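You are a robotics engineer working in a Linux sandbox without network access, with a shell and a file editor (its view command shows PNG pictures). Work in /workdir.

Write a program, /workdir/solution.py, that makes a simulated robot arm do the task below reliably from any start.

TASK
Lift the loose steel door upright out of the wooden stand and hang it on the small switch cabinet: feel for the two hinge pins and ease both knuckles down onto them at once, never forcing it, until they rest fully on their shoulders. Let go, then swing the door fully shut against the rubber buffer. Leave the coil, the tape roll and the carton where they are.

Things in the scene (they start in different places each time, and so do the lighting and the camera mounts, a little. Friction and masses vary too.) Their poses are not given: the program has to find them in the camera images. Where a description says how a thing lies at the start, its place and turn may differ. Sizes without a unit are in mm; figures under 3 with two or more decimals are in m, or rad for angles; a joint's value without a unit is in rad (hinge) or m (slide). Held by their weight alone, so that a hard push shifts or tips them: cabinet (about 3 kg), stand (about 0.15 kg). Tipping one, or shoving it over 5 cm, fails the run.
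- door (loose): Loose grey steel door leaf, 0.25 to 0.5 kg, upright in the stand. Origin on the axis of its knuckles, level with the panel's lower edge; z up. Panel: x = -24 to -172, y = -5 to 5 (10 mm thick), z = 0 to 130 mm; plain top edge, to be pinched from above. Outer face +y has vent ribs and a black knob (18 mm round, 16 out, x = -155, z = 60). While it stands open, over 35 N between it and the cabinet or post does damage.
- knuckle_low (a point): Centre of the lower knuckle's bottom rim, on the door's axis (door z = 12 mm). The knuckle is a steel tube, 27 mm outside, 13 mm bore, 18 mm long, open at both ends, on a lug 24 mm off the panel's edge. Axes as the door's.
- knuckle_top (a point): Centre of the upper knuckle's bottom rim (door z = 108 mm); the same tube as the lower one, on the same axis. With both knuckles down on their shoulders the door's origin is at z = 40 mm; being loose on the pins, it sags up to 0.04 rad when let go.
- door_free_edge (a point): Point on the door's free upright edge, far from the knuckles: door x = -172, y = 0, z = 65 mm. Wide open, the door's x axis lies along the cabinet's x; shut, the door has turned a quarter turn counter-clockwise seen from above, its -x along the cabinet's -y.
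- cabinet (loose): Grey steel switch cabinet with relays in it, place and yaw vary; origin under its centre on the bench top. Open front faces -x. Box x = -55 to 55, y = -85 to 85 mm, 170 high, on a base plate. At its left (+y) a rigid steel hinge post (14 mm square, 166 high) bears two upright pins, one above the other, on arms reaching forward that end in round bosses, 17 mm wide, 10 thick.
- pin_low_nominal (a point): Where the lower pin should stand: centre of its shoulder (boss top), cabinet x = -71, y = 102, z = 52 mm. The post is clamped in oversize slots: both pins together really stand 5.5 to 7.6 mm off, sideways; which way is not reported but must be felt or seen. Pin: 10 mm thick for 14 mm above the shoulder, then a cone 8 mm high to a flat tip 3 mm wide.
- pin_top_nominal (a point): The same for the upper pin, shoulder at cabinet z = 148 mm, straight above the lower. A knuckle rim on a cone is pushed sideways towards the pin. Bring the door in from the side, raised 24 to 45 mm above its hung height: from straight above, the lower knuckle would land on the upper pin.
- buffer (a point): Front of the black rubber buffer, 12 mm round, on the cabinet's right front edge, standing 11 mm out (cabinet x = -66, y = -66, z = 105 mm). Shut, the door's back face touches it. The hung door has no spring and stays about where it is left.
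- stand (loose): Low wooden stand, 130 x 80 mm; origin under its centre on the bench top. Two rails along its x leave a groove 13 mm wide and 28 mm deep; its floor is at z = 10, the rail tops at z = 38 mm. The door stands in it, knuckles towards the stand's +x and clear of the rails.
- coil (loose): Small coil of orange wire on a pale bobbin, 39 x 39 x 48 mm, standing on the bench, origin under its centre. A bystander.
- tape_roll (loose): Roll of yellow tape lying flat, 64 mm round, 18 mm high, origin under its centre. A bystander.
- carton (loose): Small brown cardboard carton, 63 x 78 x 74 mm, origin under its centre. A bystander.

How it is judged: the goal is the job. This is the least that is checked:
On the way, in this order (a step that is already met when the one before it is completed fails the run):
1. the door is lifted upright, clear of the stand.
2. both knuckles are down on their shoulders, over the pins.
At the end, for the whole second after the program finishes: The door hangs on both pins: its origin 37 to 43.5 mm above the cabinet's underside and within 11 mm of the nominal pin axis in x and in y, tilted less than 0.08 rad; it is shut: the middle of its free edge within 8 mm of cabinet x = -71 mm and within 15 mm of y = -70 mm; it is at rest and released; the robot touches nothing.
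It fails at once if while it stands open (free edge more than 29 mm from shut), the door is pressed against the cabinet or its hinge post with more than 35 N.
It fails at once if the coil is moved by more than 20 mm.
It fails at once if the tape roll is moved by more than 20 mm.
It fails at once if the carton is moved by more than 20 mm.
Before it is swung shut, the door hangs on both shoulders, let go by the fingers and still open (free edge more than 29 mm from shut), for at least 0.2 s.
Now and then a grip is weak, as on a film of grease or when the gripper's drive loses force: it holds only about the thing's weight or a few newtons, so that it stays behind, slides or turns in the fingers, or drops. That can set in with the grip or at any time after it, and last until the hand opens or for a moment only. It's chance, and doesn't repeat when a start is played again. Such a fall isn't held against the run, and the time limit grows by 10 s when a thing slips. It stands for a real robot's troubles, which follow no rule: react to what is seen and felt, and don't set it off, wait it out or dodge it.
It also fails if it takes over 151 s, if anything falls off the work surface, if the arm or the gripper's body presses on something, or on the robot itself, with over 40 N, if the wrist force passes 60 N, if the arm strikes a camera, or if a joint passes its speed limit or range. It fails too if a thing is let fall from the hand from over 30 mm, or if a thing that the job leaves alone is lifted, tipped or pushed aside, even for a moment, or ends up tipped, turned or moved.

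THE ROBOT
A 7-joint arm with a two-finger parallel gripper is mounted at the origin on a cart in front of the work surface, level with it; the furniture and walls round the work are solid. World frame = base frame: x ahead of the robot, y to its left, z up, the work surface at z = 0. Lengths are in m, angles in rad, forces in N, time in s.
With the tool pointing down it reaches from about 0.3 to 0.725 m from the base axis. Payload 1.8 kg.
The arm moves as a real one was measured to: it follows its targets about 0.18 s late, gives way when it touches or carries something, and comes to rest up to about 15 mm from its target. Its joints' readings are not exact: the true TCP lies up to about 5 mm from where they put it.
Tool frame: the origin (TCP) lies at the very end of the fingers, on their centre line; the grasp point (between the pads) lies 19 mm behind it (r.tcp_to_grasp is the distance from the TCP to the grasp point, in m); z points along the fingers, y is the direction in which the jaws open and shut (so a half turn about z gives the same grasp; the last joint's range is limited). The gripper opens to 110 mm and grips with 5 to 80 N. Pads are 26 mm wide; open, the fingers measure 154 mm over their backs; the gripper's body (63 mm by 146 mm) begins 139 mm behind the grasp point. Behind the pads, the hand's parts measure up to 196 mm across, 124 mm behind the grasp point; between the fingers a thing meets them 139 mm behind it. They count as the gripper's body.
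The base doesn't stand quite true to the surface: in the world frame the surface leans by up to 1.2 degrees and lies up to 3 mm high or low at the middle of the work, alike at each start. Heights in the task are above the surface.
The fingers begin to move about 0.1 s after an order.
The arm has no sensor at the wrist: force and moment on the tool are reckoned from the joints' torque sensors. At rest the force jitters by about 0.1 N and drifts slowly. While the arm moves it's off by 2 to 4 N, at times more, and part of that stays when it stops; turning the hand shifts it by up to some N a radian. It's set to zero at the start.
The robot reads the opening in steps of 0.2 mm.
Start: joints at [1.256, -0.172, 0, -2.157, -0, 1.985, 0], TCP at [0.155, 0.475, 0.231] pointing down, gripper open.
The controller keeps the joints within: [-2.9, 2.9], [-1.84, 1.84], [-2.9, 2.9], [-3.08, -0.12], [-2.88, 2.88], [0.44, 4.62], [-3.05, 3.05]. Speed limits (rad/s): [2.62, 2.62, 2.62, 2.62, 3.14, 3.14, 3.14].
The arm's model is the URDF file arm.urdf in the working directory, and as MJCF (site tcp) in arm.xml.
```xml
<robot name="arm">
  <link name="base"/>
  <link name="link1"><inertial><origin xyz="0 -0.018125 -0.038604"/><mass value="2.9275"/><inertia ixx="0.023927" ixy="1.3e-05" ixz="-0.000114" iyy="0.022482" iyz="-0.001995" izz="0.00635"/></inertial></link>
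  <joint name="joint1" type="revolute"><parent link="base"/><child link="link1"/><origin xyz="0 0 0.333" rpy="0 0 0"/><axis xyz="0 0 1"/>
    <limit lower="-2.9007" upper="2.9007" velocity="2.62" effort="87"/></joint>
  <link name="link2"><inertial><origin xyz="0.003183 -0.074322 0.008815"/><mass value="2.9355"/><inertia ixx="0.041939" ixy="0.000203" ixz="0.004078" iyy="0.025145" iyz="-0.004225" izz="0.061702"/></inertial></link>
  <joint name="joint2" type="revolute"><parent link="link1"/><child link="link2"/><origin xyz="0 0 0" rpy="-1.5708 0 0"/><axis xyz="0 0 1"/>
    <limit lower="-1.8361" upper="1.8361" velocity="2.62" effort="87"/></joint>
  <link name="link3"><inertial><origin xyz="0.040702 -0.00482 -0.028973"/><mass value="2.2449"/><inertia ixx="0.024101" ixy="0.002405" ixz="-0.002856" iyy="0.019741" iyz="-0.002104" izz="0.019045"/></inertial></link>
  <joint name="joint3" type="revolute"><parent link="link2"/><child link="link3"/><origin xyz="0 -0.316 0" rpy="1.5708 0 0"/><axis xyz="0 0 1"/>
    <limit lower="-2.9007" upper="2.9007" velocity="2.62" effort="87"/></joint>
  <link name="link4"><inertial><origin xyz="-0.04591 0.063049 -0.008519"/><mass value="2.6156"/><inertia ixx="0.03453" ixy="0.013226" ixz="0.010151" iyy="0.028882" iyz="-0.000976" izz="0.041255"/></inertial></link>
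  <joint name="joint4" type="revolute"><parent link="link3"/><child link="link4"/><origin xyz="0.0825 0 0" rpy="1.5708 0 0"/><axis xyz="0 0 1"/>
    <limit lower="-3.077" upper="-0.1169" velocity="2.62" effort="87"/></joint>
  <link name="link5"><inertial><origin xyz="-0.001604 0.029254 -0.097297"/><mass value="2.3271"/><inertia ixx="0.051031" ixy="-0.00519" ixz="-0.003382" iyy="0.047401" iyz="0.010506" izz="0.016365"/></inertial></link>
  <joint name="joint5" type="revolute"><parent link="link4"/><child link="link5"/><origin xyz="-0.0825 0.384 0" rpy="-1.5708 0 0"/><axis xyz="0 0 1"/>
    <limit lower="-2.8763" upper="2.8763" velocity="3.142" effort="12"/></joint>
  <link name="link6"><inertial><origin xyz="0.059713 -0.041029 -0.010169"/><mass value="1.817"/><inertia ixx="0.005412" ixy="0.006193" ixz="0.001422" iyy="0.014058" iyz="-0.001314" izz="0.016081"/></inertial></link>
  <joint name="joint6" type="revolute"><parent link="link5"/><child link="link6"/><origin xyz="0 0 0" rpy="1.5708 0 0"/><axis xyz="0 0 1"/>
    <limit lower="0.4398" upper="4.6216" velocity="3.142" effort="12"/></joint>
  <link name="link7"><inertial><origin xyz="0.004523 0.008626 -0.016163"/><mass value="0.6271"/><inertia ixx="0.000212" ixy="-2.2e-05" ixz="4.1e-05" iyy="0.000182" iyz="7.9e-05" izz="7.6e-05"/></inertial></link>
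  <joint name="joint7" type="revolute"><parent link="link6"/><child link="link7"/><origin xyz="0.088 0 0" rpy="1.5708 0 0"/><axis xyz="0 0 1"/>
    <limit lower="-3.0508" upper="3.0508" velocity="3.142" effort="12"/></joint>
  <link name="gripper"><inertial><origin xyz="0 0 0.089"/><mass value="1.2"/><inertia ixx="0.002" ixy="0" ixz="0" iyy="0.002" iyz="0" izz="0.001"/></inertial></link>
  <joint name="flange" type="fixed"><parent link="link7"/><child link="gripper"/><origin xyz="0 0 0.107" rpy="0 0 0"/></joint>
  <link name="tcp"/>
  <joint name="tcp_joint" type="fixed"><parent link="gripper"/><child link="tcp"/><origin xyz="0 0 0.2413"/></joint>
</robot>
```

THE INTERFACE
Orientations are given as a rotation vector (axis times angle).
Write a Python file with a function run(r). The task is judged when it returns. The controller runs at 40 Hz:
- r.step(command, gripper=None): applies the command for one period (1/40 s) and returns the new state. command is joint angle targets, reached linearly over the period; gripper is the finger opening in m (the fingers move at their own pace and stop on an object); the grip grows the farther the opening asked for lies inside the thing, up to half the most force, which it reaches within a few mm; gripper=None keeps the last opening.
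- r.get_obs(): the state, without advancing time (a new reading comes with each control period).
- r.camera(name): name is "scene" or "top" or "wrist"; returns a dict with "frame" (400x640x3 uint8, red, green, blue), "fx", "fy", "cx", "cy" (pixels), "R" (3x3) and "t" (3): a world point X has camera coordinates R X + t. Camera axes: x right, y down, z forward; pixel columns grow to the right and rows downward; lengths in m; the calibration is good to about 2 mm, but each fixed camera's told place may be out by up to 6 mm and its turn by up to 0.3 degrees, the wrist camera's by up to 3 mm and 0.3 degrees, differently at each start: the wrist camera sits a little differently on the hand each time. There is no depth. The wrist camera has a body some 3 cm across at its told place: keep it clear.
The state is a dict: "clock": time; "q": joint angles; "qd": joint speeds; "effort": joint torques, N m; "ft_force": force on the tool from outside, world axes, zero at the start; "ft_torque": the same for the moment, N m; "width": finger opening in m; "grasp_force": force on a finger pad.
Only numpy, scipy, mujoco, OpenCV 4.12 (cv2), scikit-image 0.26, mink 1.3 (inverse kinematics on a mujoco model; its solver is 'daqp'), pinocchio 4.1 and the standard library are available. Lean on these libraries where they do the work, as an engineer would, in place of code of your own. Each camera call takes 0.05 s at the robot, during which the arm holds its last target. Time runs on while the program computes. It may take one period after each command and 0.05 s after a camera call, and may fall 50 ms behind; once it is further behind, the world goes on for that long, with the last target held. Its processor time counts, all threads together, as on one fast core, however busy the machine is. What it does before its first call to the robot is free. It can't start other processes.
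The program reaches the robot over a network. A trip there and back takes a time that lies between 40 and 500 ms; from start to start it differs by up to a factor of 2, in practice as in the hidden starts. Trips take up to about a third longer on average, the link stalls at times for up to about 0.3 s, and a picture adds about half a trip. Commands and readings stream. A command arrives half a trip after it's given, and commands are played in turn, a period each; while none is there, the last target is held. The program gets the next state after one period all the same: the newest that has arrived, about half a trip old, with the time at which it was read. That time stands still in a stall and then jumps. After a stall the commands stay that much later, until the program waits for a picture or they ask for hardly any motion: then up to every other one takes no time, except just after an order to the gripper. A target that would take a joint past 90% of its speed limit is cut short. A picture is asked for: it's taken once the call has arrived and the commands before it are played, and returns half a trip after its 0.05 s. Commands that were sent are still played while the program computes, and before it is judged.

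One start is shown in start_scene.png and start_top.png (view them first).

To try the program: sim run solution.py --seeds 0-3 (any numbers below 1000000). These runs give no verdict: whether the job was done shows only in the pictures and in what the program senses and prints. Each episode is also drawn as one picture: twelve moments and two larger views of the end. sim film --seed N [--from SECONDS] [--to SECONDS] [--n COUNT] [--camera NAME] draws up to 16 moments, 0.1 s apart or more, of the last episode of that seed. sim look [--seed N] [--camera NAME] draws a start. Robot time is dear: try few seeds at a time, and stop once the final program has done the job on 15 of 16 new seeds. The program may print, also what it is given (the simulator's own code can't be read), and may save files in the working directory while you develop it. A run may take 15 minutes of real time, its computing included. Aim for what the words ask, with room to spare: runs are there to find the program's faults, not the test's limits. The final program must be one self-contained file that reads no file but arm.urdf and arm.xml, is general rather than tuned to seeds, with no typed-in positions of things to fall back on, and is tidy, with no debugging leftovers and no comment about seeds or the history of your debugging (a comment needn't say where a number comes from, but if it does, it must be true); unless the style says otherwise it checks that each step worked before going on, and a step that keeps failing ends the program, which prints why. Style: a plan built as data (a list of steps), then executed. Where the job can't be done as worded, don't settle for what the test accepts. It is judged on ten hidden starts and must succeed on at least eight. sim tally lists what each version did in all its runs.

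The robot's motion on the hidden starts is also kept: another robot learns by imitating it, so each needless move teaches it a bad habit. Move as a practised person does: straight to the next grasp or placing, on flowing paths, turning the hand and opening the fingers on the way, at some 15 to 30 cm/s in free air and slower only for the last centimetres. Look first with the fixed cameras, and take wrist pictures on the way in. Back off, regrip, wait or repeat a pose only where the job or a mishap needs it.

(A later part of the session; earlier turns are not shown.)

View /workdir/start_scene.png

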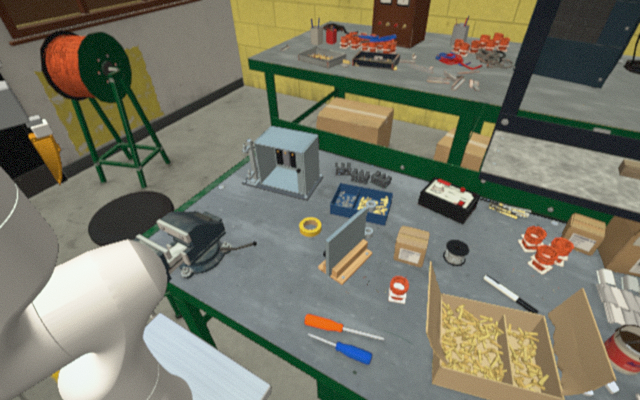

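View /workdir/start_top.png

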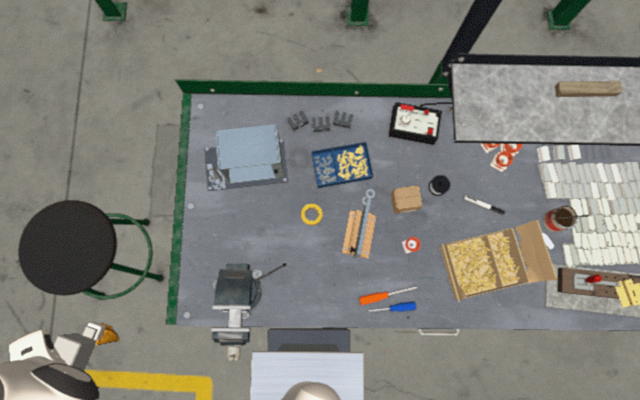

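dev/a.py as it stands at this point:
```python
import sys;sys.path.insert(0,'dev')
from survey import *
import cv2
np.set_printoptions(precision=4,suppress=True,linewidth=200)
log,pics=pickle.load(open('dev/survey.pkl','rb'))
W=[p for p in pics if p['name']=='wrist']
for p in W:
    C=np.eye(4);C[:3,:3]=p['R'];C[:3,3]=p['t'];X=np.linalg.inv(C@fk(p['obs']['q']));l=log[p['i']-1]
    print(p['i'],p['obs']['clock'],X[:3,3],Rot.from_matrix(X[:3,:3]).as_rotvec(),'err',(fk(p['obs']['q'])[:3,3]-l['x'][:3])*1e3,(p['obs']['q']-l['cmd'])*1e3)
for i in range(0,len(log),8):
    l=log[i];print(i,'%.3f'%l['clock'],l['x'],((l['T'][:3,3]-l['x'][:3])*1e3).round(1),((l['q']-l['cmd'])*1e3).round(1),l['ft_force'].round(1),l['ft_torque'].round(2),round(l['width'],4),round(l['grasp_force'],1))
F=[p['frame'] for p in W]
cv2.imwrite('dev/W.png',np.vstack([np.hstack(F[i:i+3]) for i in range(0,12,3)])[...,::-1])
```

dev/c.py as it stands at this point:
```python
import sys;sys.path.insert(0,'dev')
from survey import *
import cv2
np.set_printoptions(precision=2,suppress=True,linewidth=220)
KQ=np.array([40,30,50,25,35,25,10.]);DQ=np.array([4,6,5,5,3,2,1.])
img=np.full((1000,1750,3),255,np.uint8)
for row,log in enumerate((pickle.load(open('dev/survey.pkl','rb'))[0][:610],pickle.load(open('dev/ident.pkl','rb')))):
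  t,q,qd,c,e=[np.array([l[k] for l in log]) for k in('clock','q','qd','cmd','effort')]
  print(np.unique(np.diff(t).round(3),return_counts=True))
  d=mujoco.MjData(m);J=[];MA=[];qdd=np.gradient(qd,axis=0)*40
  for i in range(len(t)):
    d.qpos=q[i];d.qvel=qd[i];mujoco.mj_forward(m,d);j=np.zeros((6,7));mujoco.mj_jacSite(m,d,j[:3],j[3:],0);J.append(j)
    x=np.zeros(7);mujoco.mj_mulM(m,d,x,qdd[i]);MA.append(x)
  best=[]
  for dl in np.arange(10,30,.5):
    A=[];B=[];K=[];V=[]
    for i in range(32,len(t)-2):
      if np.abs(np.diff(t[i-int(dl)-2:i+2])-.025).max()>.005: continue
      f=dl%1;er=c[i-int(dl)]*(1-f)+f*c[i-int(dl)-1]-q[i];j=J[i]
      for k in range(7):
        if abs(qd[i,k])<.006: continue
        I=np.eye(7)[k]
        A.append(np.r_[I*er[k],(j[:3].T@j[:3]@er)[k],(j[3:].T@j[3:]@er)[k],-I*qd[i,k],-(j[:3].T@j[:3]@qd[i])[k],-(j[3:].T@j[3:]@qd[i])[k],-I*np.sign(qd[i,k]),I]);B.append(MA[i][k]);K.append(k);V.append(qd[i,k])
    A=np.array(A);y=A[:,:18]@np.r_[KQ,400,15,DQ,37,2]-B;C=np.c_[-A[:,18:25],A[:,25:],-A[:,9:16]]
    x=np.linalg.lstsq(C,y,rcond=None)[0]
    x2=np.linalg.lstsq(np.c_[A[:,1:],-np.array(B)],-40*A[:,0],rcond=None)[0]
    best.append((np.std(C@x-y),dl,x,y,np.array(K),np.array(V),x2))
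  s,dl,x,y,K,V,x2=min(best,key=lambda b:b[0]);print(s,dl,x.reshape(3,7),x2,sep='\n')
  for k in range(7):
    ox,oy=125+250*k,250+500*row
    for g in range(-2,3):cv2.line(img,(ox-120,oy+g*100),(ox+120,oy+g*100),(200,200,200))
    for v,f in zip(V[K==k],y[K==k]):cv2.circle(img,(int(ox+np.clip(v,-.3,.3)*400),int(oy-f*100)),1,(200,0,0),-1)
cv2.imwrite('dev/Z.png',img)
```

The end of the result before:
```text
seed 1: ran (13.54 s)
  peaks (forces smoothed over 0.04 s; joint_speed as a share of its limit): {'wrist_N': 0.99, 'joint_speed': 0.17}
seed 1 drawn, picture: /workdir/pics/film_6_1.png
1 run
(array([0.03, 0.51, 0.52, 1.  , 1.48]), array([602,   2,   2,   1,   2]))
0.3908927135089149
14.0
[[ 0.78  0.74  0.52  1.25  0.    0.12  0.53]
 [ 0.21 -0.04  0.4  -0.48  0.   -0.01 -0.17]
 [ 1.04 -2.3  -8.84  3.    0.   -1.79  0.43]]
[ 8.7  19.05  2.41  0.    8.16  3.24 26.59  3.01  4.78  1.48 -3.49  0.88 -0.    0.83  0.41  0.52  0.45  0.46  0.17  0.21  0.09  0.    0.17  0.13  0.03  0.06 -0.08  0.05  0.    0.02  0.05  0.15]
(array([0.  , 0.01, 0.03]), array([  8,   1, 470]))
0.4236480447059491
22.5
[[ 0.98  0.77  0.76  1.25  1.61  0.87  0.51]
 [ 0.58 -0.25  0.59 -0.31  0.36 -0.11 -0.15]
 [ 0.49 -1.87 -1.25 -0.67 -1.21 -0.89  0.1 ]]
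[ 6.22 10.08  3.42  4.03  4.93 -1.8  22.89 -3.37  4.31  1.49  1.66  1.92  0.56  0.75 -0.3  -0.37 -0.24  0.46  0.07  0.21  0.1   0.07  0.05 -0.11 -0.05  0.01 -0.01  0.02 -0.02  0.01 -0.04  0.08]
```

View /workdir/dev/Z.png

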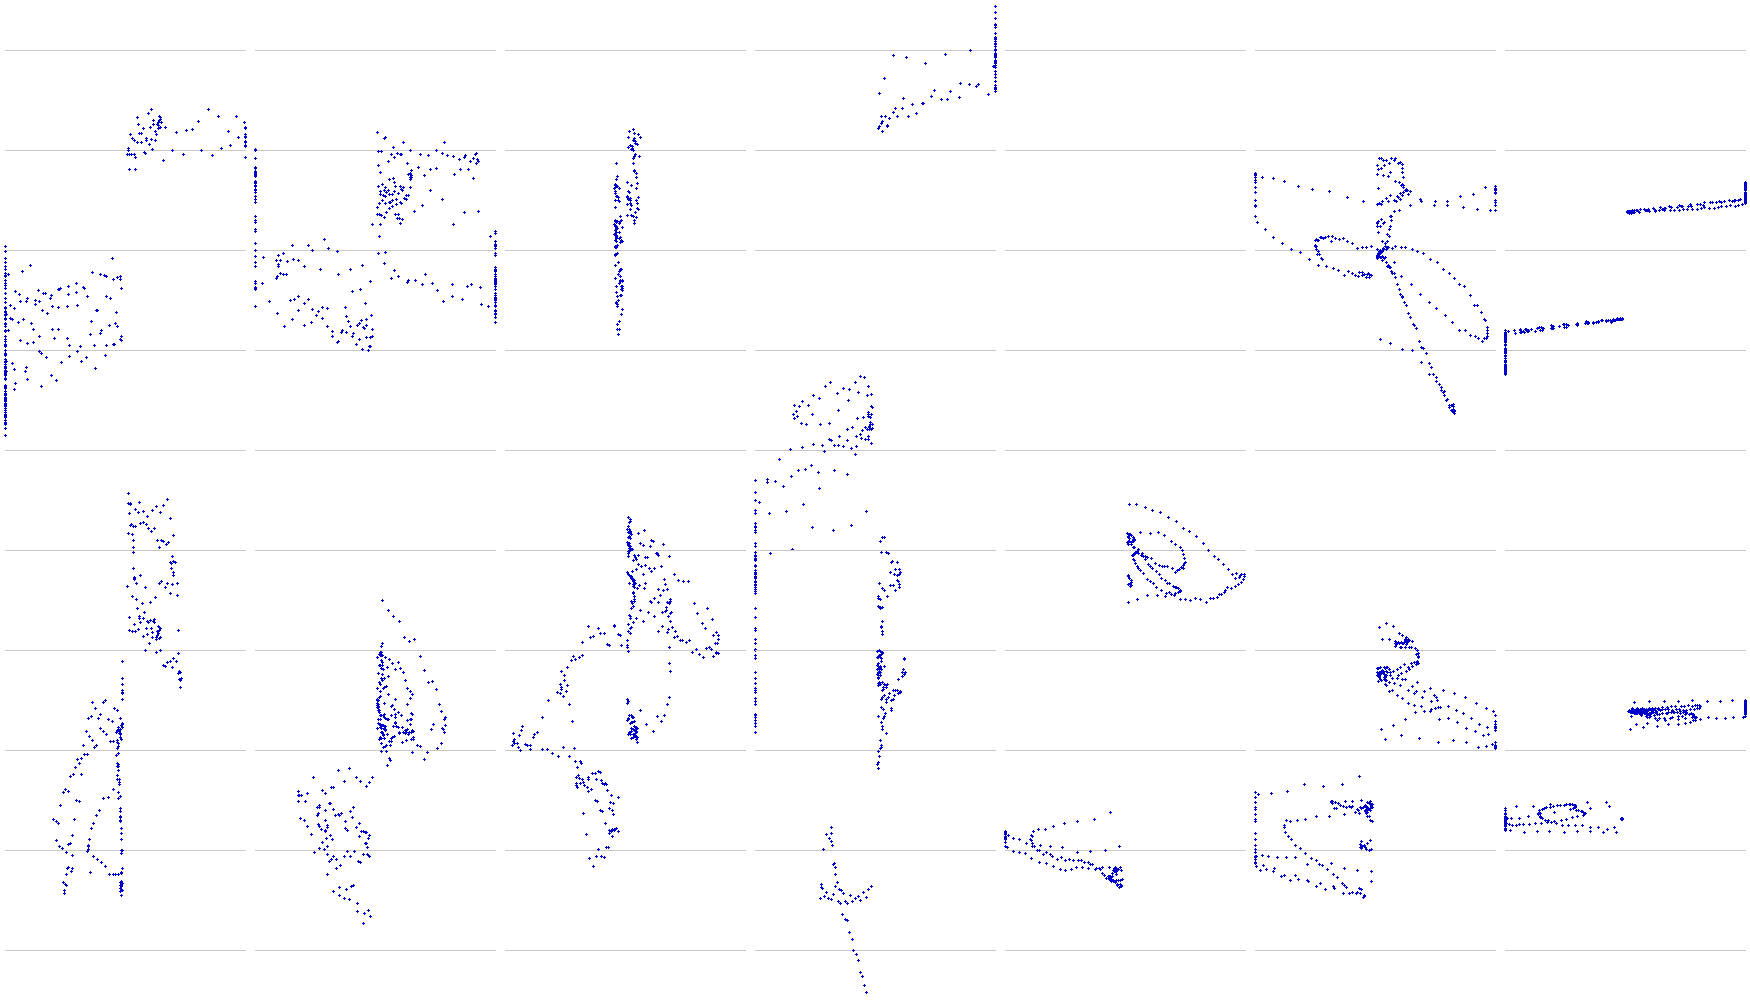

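```bash
cd /workdir; sed -i 's/mujoco.mj_jacSite(m,d,j\[:3\],j\[3:\],0)/mujoco.mj_jacBody(m,d,j[:3],j[3:],m.body("gripper").id)/' dev/c.py; python3 dev/c.py
```

View /workdir/dev/Z.png

```text
(array([0.03, 0.51, 0.52, 1.  , 1.48]), array([602,   2,   2,   1,   2]))
0.16541602137903313
13.5
[[ 0.94  1.19  0.74  1.27 -0.    0.42  0.54]
 [ 0.19 -0.31  0.15 -0.35 -0.   -0.08 -0.14]
 [ 2.71  0.72  0.66  1.63  0.    0.7   0.67]]
[11.04 32.56  7.24 -0.    5.34  3.01 80.35  4.15  5.55  2.42 -3.11  1.9  -0.    0.52  0.43  5.53  0.65  0.57  0.33  0.33  0.31  0.    0.1   0.15 -0.    0.1  -0.12  0.1   0.    0.02  0.05  0.3 ]
(array([0.  , 0.01, 0.03]), array([  8,   1, 470]))
0.05892896519296877
21.5
[[ 0.79  1.16  0.72  1.26  1.    0.46  0.53]
 [ 0.56 -0.34  0.56 -0.28  0.12 -0.09 -0.15]
 [ 2.28 -0.06  1.49  0.31  0.7   0.64  0.49]]
[ 18.87  35.84  17.04  19.88  15.79   5.7  250.74   9.03   6.23   4.64   5.37   4.48   2.1    1.67   0.82  20.42   1.26   0.68   0.71   0.51   0.82   0.58   0.29   0.31  -0.37   0.21  -0.35   0.19  -0.07   0.06   0.09
   0.63]
```

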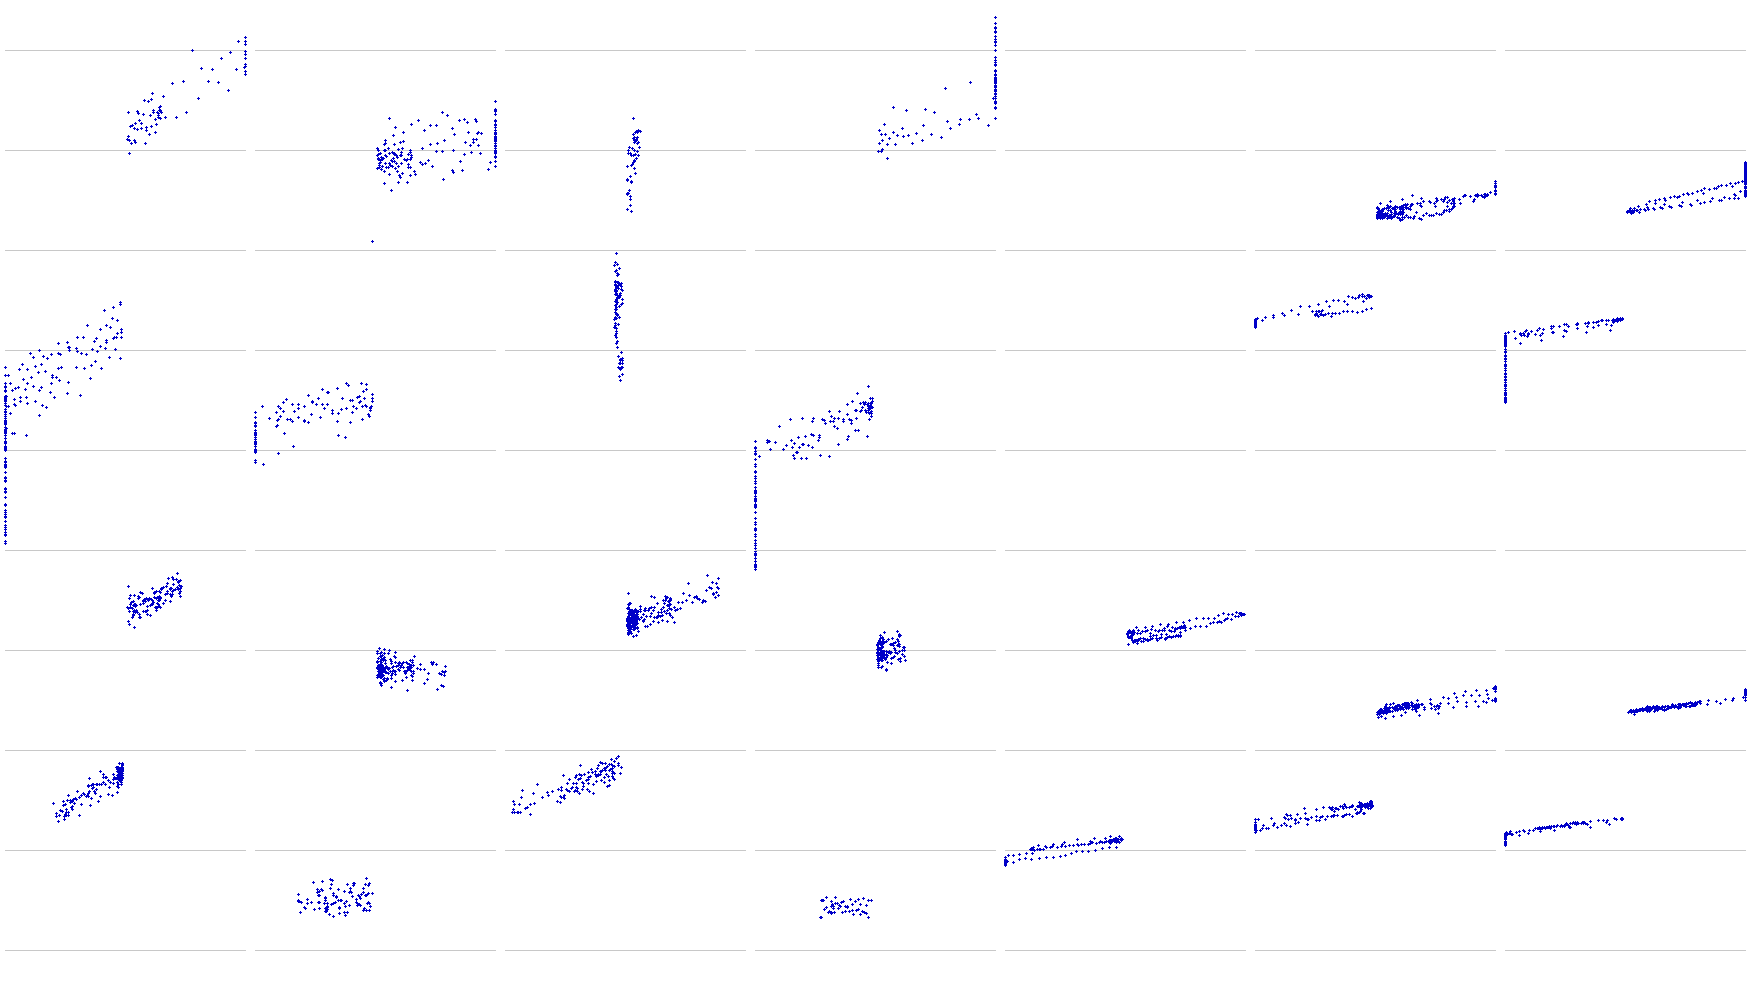

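```bash
cd /workdir; cat > dev/p1.py <<'E'
"""Hang the steel door on the switch cabinet's two hinge pins and swing it shut.

Things are found by fitting edge models to pictures: roughly with the fixed cameras, then with the
wrist camera, which sees the held knuckles and the pins in one picture. The job is the list PLAN.
"""
from collections import deque
from typing import Callable, NamedTuple

import cv2
import mink
import mujoco
import numpy as np
from scipy import ndimage
from scipy.interpolate import BSpline
from scipy.spatial.transform import Rotation

cv2.setNumThreads(1)
MM = 1e-3
DT = 1 / 40

# The things, each in its own frame. The post's frame lies on the pin axis, level with the bench.
PIN_NOMINAL = np.array([-71, 102, 0]) * MM
BUFFER = np.array([-66, -66, 105]) * MM
FREE_EDGE = np.array([-172, 0, 65]) * MM
UPPER_RING = np.array([0, 0, 126]) * MM
STAND_IN_DOOR = np.array([-98, 0, -10]) * MM
HALF_PANEL = 5 * MM
HUNG_HEIGHT = 40 * MM


# ---------------------------------------------------------------- poses (4x4 matrices)

def pose(position=(0, 0, 0), turn=(0, 0, 0)):
    T = np.eye(4)
    T[:3, :3] = cv2.Rodrigues(np.array(turn, float))[0]
    T[:3, 3] = position
    return T


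def turned_about(point, turn):
    return pose(point, turn) @ pose(-np.asarray(point))


def apply(T, points):
    return np.asarray(points) @ T[:3, :3].T + T[:3, 3]


def turn_of(T):
    return Rotation.from_matrix(T[:3, :3]).as_rotvec()


def yaw_of(T):
    return np.arctan2(T[1, 0], T[0, 0])


def tilt_of(T):
    return np.arccos(np.clip(T[2, 2], -1, 1))


def levelled(T):
    return pose(T[:3, 3], (0, 0, yaw_of(T)))


def raised(T, height):
    return pose((0, 0, height)) @ T


inv = np.linalg.inv


# ---------------------------------------------------------------- edge models (sizes in mm)
# A model has one row per sample: place (3), direction (3), and 1 if its left side, seen from above,
# is known to be the brighter one.

def line(a, b, gap, bright=0):
    a, b = np.array(a, float), np.array(b, float)
    length = np.linalg.norm(b - a)
    n = max(2, round(length / gap))
    return np.array([[*(a + (b - a) * (i + 0.5) / n) * MM, *(b - a) / length, bright] for i in range(n)])


def rectangle(x0, x1, y0, y1, z, gap, bright=0):
    corners = [(x0, y0, z), (x1, y0, z), (x1, y1, z), (x0, y1, z)]
    return np.vstack([line(corners[i - 1], corners[i], gap, bright) for i in range(4)])


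def strip(x0, x1, half_width, z, gap):
    """The two long sides of a bright face that runs along x."""
    return np.vstack([line((x0, -half_width, z), (x1, -half_width, z), gap, 1),
                      line((x1, half_width, z), (x0, half_width, z), gap, 1)])


def arc(radius, z, start, stop, n):
    """The rim of a bright face round the z axis; run clockwise, it is the rim of a hole in one."""
    sense = np.sign(stop - start)
    angles = np.radians(start + (stop - start) * (np.arange(n) + 0.5) / n)
    return np.array([[radius * c * MM, radius * s * MM, z * MM, -sense * s, sense * c, 0, 1]
                     for c, s in zip(np.cos(angles), np.sin(angles))])


def knuckle_edges(z):
    return np.vstack([arc(13.5, z, -160, 160, 32), arc(6.5, z, 360, 0, 20), strip(-23, -14, 3, z, 3)])


def pin_edges(z):
    return np.vstack([arc(8.5, z, 45, 315, 20), arc(5, z, 360, 0, 14), arc(1.5, z + 22, 0, 360, 6),
                      strip(9, 24, 5, z, 3)])


EDGES = {
    "door": np.vstack([rectangle(-172, -24, -5, 5, 130, 5), knuckle_edges(126), knuckle_edges(30)]),
    "stand": np.vstack([rectangle(-65, 65, -40, 40, 10, 8), rectangle(-65, 65, 6.5, 20.5, 38, 16),
                        rectangle(-65, 65, -20.5, -6.5, 38, 16)]),
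    "cabinet": np.vstack([rectangle(-55, 55, -85, 85, 170, 6), rectangle(-70, 70, -95, 150, 6, 8)]
                         + [line((x, y, 10), (x, y, 165), 12) for x in (-55, 55) for y in (-85, 85)]),
    "post": np.vstack([pin_edges(148), pin_edges(52), rectangle(25, 39, -7, 7, 166, 3, 1)]),
}


def box(x0, x1, y0, y1, z0, z1):
    low, high = np.array([x0, y0, z0]) * MM, np.array([x1, y1, z1]) * MM
    return dict(type=mujoco.mjtGeom.mjGEOM_BOX, pos=(low + high) / 2, size=np.abs(high - low) / 2)


def rod(radius, z0, z1):
    return dict(box(-radius, radius, 0, 0, z0, z1), type=mujoco.mjtGeom.mjGEOM_CYLINDER,
                size=[radius * MM, (z1 - z0) / 2 * MM, 0])


def knuckle_solids(z):
    stave = box(6.5, 13.2, -2.7, 2.7, z - 18, z)
    return [box(-24, -12, -3, 3, z - 18, z)] + [
        dict(stave, pos=apply(pose(turn=(0, 0, a)), stave["pos"]), quat=[np.cos(a / 2), 0, 0, np.sin(a / 2)])
        for a in np.arange(16) * np.pi / 8]


def pin_solids(z):
    return [rod(8.5, z - 10, z), rod(5, z, z + 14), rod(3, z, z + 19), box(0, 25, -5, 5, z - 10, z)]


SOLIDS = {
    "door": [box(-172, -24, -5, 5, 0, 130), *knuckle_solids(126), *knuckle_solids(30)],
    "stand": [box(-65, 65, -40, 40, 0, 10), box(-65, 65, 6.5, 20.5, 10, 38), box(-65, 65, -20.5, -6.5, 10, 38)],
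    "cabinet": [box(-55, 55, -85, 85, 0, 170), box(-70, 70, -95, 150, 0, 6)],
    "post": [box(25, 39, -7, 7, 0, 166), *pin_solids(148), *pin_solids(52)],
}


# ---------------------------------------------------------------- vision

class View:
    """A picture with its calibration and its edge strengths."""
    BINS = 16
    CLEAR_EDGE = 6.0  # grey levels per pixel at which an edge counts half

    def __init__(self, shot, blocked=()):
        self.R, self.t = np.asarray(shot["R"]), np.asarray(shot["t"])
        self.eye = -self.R.T @ self.t
        self.focal, self.centre = np.array([shot["fx"], shot["fy"]]), np.array([shot["cx"], shot["cy"]])
        self.image = cv2.GaussianBlur(np.asarray(shot["frame"], np.float32), (0, 0), 0.7)
        self.slope = [cv2.Sobel(self.image, -1, *d, scale=1 / 8) for d in ((1, 0), (0, 1))]
        self.free = np.pad(np.ones(np.subtract(self.image.shape[:2], 8), np.uint8), 4)
        for corners in blocked:
            cv2.fillConvexPoly(self.free, cv2.convexHull(self.project(corners).astype(np.int32)), 0)

    def project(self, points):
        local = points @ self.R.T + self.t
        return local[..., :2] / np.maximum(local[..., 2:], 0.01) * self.focal + self.centre

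    def outline(self, edges, T):
        """Pixels of the edge samples at pose(s) T, and unit normals towards their bright side."""
        axes = np.swapaxes(T[..., :3, :3], -1, -2)
        points = edges[:, :3] @ axes + T[..., None, :3, 3]
        pixels = self.project(points)
        along = self.project(points + edges[:, 3:6] @ axes * MM) - pixels
        return pixels, along[..., ::-1] * (1, -1) / (np.linalg.norm(along, axis=-1, keepdims=True) + 1e-9)

    @staticmethod
    def sample(image, pixels):
        return cv2.remap(image, pixels.astype(np.float32), None, cv2.INTER_LINEAR)

    @staticmethod
    def contrast(slope, bright):
        """Edge contrast from the colour slope across the edge, with its sign heeded where that is known."""
        third = np.full(3, 1 / 3, np.float32)
        return np.where(bright > 0, np.maximum(slope @ third, 0), np.sqrt(slope ** 2 @ third))

    def support(self, edges, poses):
        """How well the picture shows each edge sample (0 to 1) at each of the poses."""
        pixels, normals = self.outline(edges, poses)
        slope = sum(self.sample(self.slope[i], pixels) * normals[..., i:i + 1].astype(np.float32) for i in (0, 1))
        contrast = self.contrast(slope, edges[:, 6])
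        return contrast / (contrast + self.CLEAR_EDGE)

    def offsets(self, edges, T, reach):
        """For each sample: the normal, the distance along it to the picture's edge, and that edge's weight."""
        pixels, normals = self.outline(edges, T)
        steps = np.arange(-reach - 1, reach + 1.1, 0.5)
        profile = self.sample(self.image, pixels[:, None] + steps[:, None] * normals[:, None])
        contrast = self.contrast(profile[:, 2:] - profile[:, :-2], edges[:, 6:])
        before, here, after, steps = contrast[:, :-2], contrast[:, 1:-1], contrast[:, 2:], steps[2:-2]
        weight = here / (here + self.CLEAR_EDGE) * (here >= before) * (here > after)
        best = np.arange(len(edges)), np.argmax(weight * np.exp(-0.5 * (steps / reach) ** 2), axis=1)
        fine = (after - before)[best] / np.maximum(4 * (2 * here - before - after)[best], 1e-6)
        return normals, steps[best[1]] + np.clip(fine, -0.25, 0.25), weight[best]

    def edge_maps(self):
        """Edge strength near each pixel, for each direction of the edge's normal over half a turn."""
        gx, gy = self.slope
        xx, xy, yy = (cv2.blur(p @ np.full(3, 1 / 3, np.float32), (3, 3)) for p in (gx * gx, gx * gy, gy * gy))
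        maps = []
        for angle in np.arange(self.BINS) * np.pi / self.BINS:
            c, s = float(np.cos(angle)), float(np.sin(angle))
            maps.append(np.sqrt(np.abs(c * c * xx + 2 * c * s * xy + s * s * yy)))
        maps = np.maximum(maps - 1.5 * np.roll(maps, self.BINS // 2, axis=0), 0)
        return np.array([cv2.dilate(m / (m + self.CLEAR_EDGE / 3), None) for m in maps])


class World:
    """The believed poses of the things, and the means to correct them from pictures."""

    def __init__(self):
        spec = mujoco.MjSpec()
        for name, solids in SOLIDS.items():
            body = spec.worldbody.add_body(name=name, mocap=True)
            for solid in solids:
                body.add_geom(**solid)
        self.model = spec.compile()
        self.data = mujoco.MjData(self.model)
        self.poses = {name: pose((0, 0, -1)) for name in SOLIDS}

    def move(self, names, T):
        """Put the first of the things at T; the others move with it."""
        change = T @ inv(self.poses[names[0]])
        for name in names:
            self.poses[name] = change @ self.poses[name]

    def edges(self, names):
        """The things' edge samples in the frame of the first."""
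        parts = []
        for name in names:
            T, edges = inv(self.poses[names[0]]) @ self.poses[name], EDGES[name]
            parts.append(np.c_[apply(T, edges[:, :3]), edges[:, 3:6] @ T[:3, :3].T, edges[:, 6]])
        return np.vstack(parts)

    def visible(self, names, view):
        for i, T in enumerate(self.poses.values()):
            self.data.mocap_pos[i] = T[:3, 3]
            mujoco.mju_mat2Quat(self.data.mocap_quat[i], T[:3, :3].ravel())
        mujoco.mj_kinematics(self.model, self.data)
        edges = self.edges(names)
        points = apply(self.poses[names[0]], edges[:, :3])
        geom = np.zeros(1, np.int32)
        hits = np.array([mujoco.mj_ray(self.model, self.data, view.eye, ray, None, 1, -1, geom)
                         for ray in points - view.eye])
        free = view.sample(view.free, view.project(points)[None])[0] > 0
        return edges[free & ((hits < 0) | (hits > 0.99))]

    def score(self, names, views, poses=None):
        """Mean support (0 to 1) for the things' visible edges, as believed or at each of the poses."""
        tried = np.array([self.poses[names[0]]] if poses is None else poses)
        parts = [view.support(edges, tried) for view in views if len(edges := self.visible(names, view))]
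        scores = np.hstack(parts).mean(axis=1) if parts else np.zeros(len(tried))
        return scores[0] if poses is None else scores

    def choose(self, names, views, changes):
        """Apply the one of the changes (in the first thing's frame) that suits the pictures best."""
        poses = self.poses[names[0]] @ changes
        self.move(names, poses[np.argmax(self.score(names, views, poses))])

    def fit(self, names, views, spread, reaches=(4, 3, 2, 1.5, 1.5)):
        """Robust least-squares fit to the edges. spread: how far the pose may be out (x, y, z, 3 turns)."""
        start = T = self.poses[names[0]]
        nudges = np.array([pose(d[:3], d[3:]) for d in np.eye(6) * 1e-5])
        seen = [(view, edges) for view in views if len(edges := self.visible(names, view))]
        for reach in reaches:
            drift = inv(start) @ T
            rows, wanted = [np.diag(1 / np.array(spread))], [-np.r_[drift[:3, 3], turn_of(drift)] / spread]
            for view, edges in seen:
                normals, offsets, weight = view.offsets(edges, T, reach)
                motion = (view.outline(edges, T @ nudges)[0] - view.outline(edges, T)[0]) / 1e-5
                weight = weight / np.sqrt(1 + (2.5 * offsets / reach) ** 2)
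                rows.append((motion * normals).sum(axis=-1).T * weight[:, None])
                wanted.append(offsets * weight)
            step = np.linalg.lstsq(np.vstack(rows), np.concatenate(wanted), rcond=None)[0]
            T = T @ pose(step[:3], step[3:])
        self.move(names, T)

    def candidates(self, names, view, maps, count=4):
        """The likeliest poses of things standing anywhere on the bench ahead, from a view from above."""
        cell, margin = 5 * MM, 40
        xs, ys = np.arange(0.05, 1.1, cell), np.arange(-0.75, 0.75, cell)
        yaws = np.radians(np.arange(-90, 91, 4))
        edges = self.edges(names)
        edges = edges[edges[:, 5] == 0][::2]
        layers = {}
        for z in np.unique(edges[:, 2]):
            pixels = view.project(np.stack(np.meshgrid(xs, ys, [z], indexing="ij"), axis=-1)[:, :, 0])
            layers[z] = [view.sample(m, pixels) for m in maps]
        votes = np.zeros((len(yaws), len(xs) - 2 * margin, len(ys) - 2 * margin), np.float32)
        for tally, yaw in zip(votes, yaws):
            normals = view.outline(edges, pose((xs.mean(), ys.mean(), 0), (0, 0, yaw)))[1]
            bins = np.rint(np.arctan2(normals[:, 1], normals[:, 0]) / np.pi * view.BINS).astype(int) % view.BINS
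            cells = np.rint(apply(pose(turn=(0, 0, yaw)), edges[:, :3])[:, :2] / cell).astype(int) + margin
            for (i, j), z, b in zip(cells, edges[:, 2], bins):
                tally += layers[z][b][i:i + tally.shape[0], j:j + tally.shape[1]]
        best = votes.max(axis=0)
        peaks = sorted(np.argwhere(best == ndimage.maximum_filter(best, 5)), key=lambda ij: -best[tuple(ij)])
        return [pose((xs[i + margin], ys[j + margin], 0), (0, 0, yaws[votes[:, i, j].argmax()]))
                for i, j in peaks[:count]]

    def fit_best(self, names, views, starts, spread):
        """Fit from each of the starting poses, keep the best result and return its score."""
        results = []
        for T in starts:
            self.move(names, T)
            self.fit(names, views, spread)
            results.append((self.score(names, views), self.poses[names[0]]))
        score, T = max(results, key=lambda result: result[0])
        self.move(names, T)
        return score


def shifts(xs, ys, zs=(0,)):
    """Poses shifted to every point of a grid given in mm."""
    grid = np.stack(np.meshgrid(xs, ys, zs), axis=-1).reshape(-1, 3)
    poses = np.tile(np.eye(4), (len(grid), 1, 1))
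    poses[:, :3, 3] = grid * MM
    return poses


def hand_hulls(tool, width):
    """Corner points of the two fingers and of the gripper's body, which block the wrist camera's view."""
    half = width / 2 / MM
    fingers = [[(x * depth, side * (half + y), z) for depth, thick, z in ((12, 4, 2), (20, 36, -130))
                for x in (-1, 1) for y in (-2, thick)] for side in (-1, 1)]
    body = [(x, y, -160) for x in (-30, 27) for y in (-100, 100)]
    return [apply(tool, np.array(corners) * MM) for corners in (*fingers, body)]
E
cat > dev/draw.py <<'E'
import cv2,numpy as np
def draw(w,view,frame,names,box=None,k=4,size=None):
    im=cv2.resize(frame,None,fx=k,fy=k,interpolation=cv2.INTER_CUBIC);P=[]
    for n in names:
        e=w.visible([n],view)
        if not len(e):continue
        p=view.outline(e,w.poses[n])[0];P.append(p)
        for u in p:cv2.circle(im,tuple(np.rint(((u+.5)*k-.5)*16).astype(int).tolist()),20,(255,0,0),-1,cv2.LINE_AA,4)
    if box is None:
        P=np.vstack(P);c=(P.min(0)+P.max(0))/2;h=min(199,int((P.max(0)-P.min(0)).max()/2+12));c=np.clip(c,h,[640-h,400-h]).astype(int);box=(c[0]-h,c[1]-h,c[0]+h,c[1]+h)
    im=im[box[1]*k:box[3]*k,box[0]*k:box[2]*k]
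    return cv2.resize(im,size,interpolation=cv2.INTER_AREA) if size else im
def sheet(L,n,f='dev/Z.png'):
    L=L+[L[0]*0]*(-len(L)%n);cv2.imwrite(f,np.vstack([np.hstack(L[i:i+n]) for i in range(0,len(L),n)])[...,::-1])
E
cat > dev/t1.py <<'E'
import sys,pickle,glob,time;sys.path.insert(0,'dev')
from p1 import *
from draw import *
np.set_printoptions(precision=4,suppress=True,linewidth=200)
L=[]
for f in sorted(glob.glob('dev/snap_*.pkl')):
    d=pickle.load(open(f,'rb'));w=World();t=time.process_time();V=[View(d['top']),View(d['scene'])];maps=V[0].edge_maps()
    w.poses['post']=w.poses['cabinet']@pose(PIN_NOMINAL);w.poses['door']=w.poses['stand']@pose(-STAND_IN_DOOR)
    for names in (['cabinet'],['stand','door']):
        C=w.candidates(names,V[0],maps);sp=(.02,.02,.002,.005,.005,.1)
        for c in C:print('  ',c[:2,3],round(yaw_of(c),2),w.fit_best(names,V,[c],sp),[w.fit_best(names,[v],[c],sp) for v in V])
        print(names,w.fit_best(names,V,C,sp),w.poses[names[0]][:3,3],turn_of(w.poses[names[0]]),time.process_time()-t)
        for v,n in zip(V,('top','scene')):L.append(draw(w,v,d[n]['frame'],names,size=(440,440)))
sheet(L,4)
E
python3 dev/t1.py
```

View /workdir/dev/Z.png

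```text
   [0.73  0.165] -0.17 0.5935625 [np.float32(0.5717256), np.float32(0.6778517)]
   [ 0.805 -0.31 ] 0.03 0.33205876 [np.float32(0.3928464), np.float32(0.26116762)]
   [0.78 0.3 ] -1.57 0.36742753 [np.float32(0.42552984), np.float32(0.31297007)]
   [ 0.85 -0.31] -0.03 0.39382538 [np.float32(0.41251275), np.float32(0.3773528)]
['cabinet'] 0.5935625 [ 0.7281  0.1643 -0.0025] [ 0.0007  0.0038 -0.1893] 0.26672477400000005
   [ 0.485 -0.14 ] 0.24 0.74417126 [np.float32(0.74814045), np.float32(0.7523128)]
   [ 0.505 -0.135] 0.1 0.45692468 [np.float32(0.5064476), np.float32(0.4200499)]
   [ 0.86 -0.33] -1.5 0.36370543 [np.float32(0.4271717), np.float32(0.34708253)]
   [ 0.875 -0.33 ] -1.5 0.31573844 [np.float32(0.4245086), np.float32(0.28992048)]
['stand', 'door'] 0.74417126 [ 0.4848 -0.1411 -0.0041] [0.0046 0.0034 0.2565] 0.47662474500000007
   [0.705 0.12 ] 0.03 0.60513705 [np.float32(0.572253), np.float32(0.6887097)]
   [ 0.8  -0.31] 0.03 0.32244948 [np.float32(0.4018896), np.float32(0.25422367)]
   [ 0.85  -0.315] -0.03 0.37545145 [np.float32(0.41521344), np.float32(0.341286)]
   [0.77 0.3 ] -1.57 0.32128242 [np.float32(0.4066729), np.float32(0.26002556)]
['cabinet'] 0.60513705 [ 0.7038  0.1242 -0.0004] [-0.002   0.0002  0.0378] 0.20584869900000013
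   [ 0.47  -0.225] -0.17 0.5092266 [np.float32(0.6086704), np.float32(0.34917057)]
   [ 0.85 -0.41] 0.1 0.33647424 [np.float32(0.44406167), np.float32(0.243118)]
   [ 0.875 -0.335] -1.5 0.32266182 [np.float32(0.42279717), np.float32(0.27776188)]
   [ 0.3   -0.255] 1.57 0.18990694 [np.float32(0.26633674), np.float32(0.12649083)]
['stand', 'door'] 0.5092266 [ 0.4686 -0.2225 -0.0013] [ 0.0005  0.0011 -0.169 ] 0.41644316000000003
   [ 0.795 -0.3  ] 0.03 0.33773842 [np.float32(0.39187256), np.float32(0.28332046)]
   [ 0.84 -0.3 ] -0.03 0.42072308 [np.float32(0.42049992), np.float32(0.44558036)]
   [0.71  0.185] 0.17 0.50313586 [np.float32(0.50038457), np.float32(0.6586021)]
   [ 0.4   -0.545] 0.17 0.41151643 [np.float32(0.4798973), np.float32(0.36100805)]
['cabinet'] 0.50313586 [0.7105 0.1865 0.0007] [-0.0009  0.0049  0.1717] 0.22593342699999996
   [ 0.485 -0.2  ] -0.24 0.5371291 [np.float32(0.7303549), np.float32(0.5874215)]
   [ 0.505 -0.2  ] -0.45 0.35698438 [np.float32(0.46124148), np.float32(0.31270757)]
   [ 0.87 -0.32] -1.5 0.31321073 [np.float32(0.38602662), np.float32(0.2675776)]
   [ 0.84 -0.4 ] 0.1 0.31152198 [np.float32(0.4046396), np.float32(0.24356975)]
['stand', 'door'] 0.5371291 [ 0.4841 -0.1993 -0.0036] [ 0.0003  0.0015 -0.2886] 0.47377292300000007
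   [0.72 0.18] -0.17 0.5917545 [np.float32(0.59118533), np.float32(0.70032287)]
   [ 0.805 -0.31 ] 0.03 0.3182018 [np.float32(0.41190693), np.float32(0.25194266)]
   [ 0.855 -0.31 ] -0.03 0.36656997 [np.float32(0.4037503), np.float32(0.34011778)]
   [0.78 0.31] -1.57 0.34389055 [np.float32(0.39552698), np.float32(0.3075341)]
['cabinet'] 0.5917545 [ 0.7179  0.1787 -0.0042] [-0.0014  0.0016 -0.1744] 0.190934763
   [ 0.465 -0.17 ] 0.03 0.62497526 [np.float32(0.7493024), np.float32(0.49946073)]
   [ 0.87  -0.325] -1.57 0.3212177 [np.float32(0.3950687), np.float32(0.3309794)]
   [ 0.85  -0.405] 0.1 0.3367284 [np.float32(0.43912166), np.float32(0.24205118)]
   [ 0.875 -0.295] -1.57 0.30787832 [np.float32(0.35019302), np.float32(0.29170454)]
['stand', 'door'] 0.62497526 [ 0.4635 -0.1737  0.0037] [ 0.0035 -0.0016  0.0885] 0.4222999820000002
```

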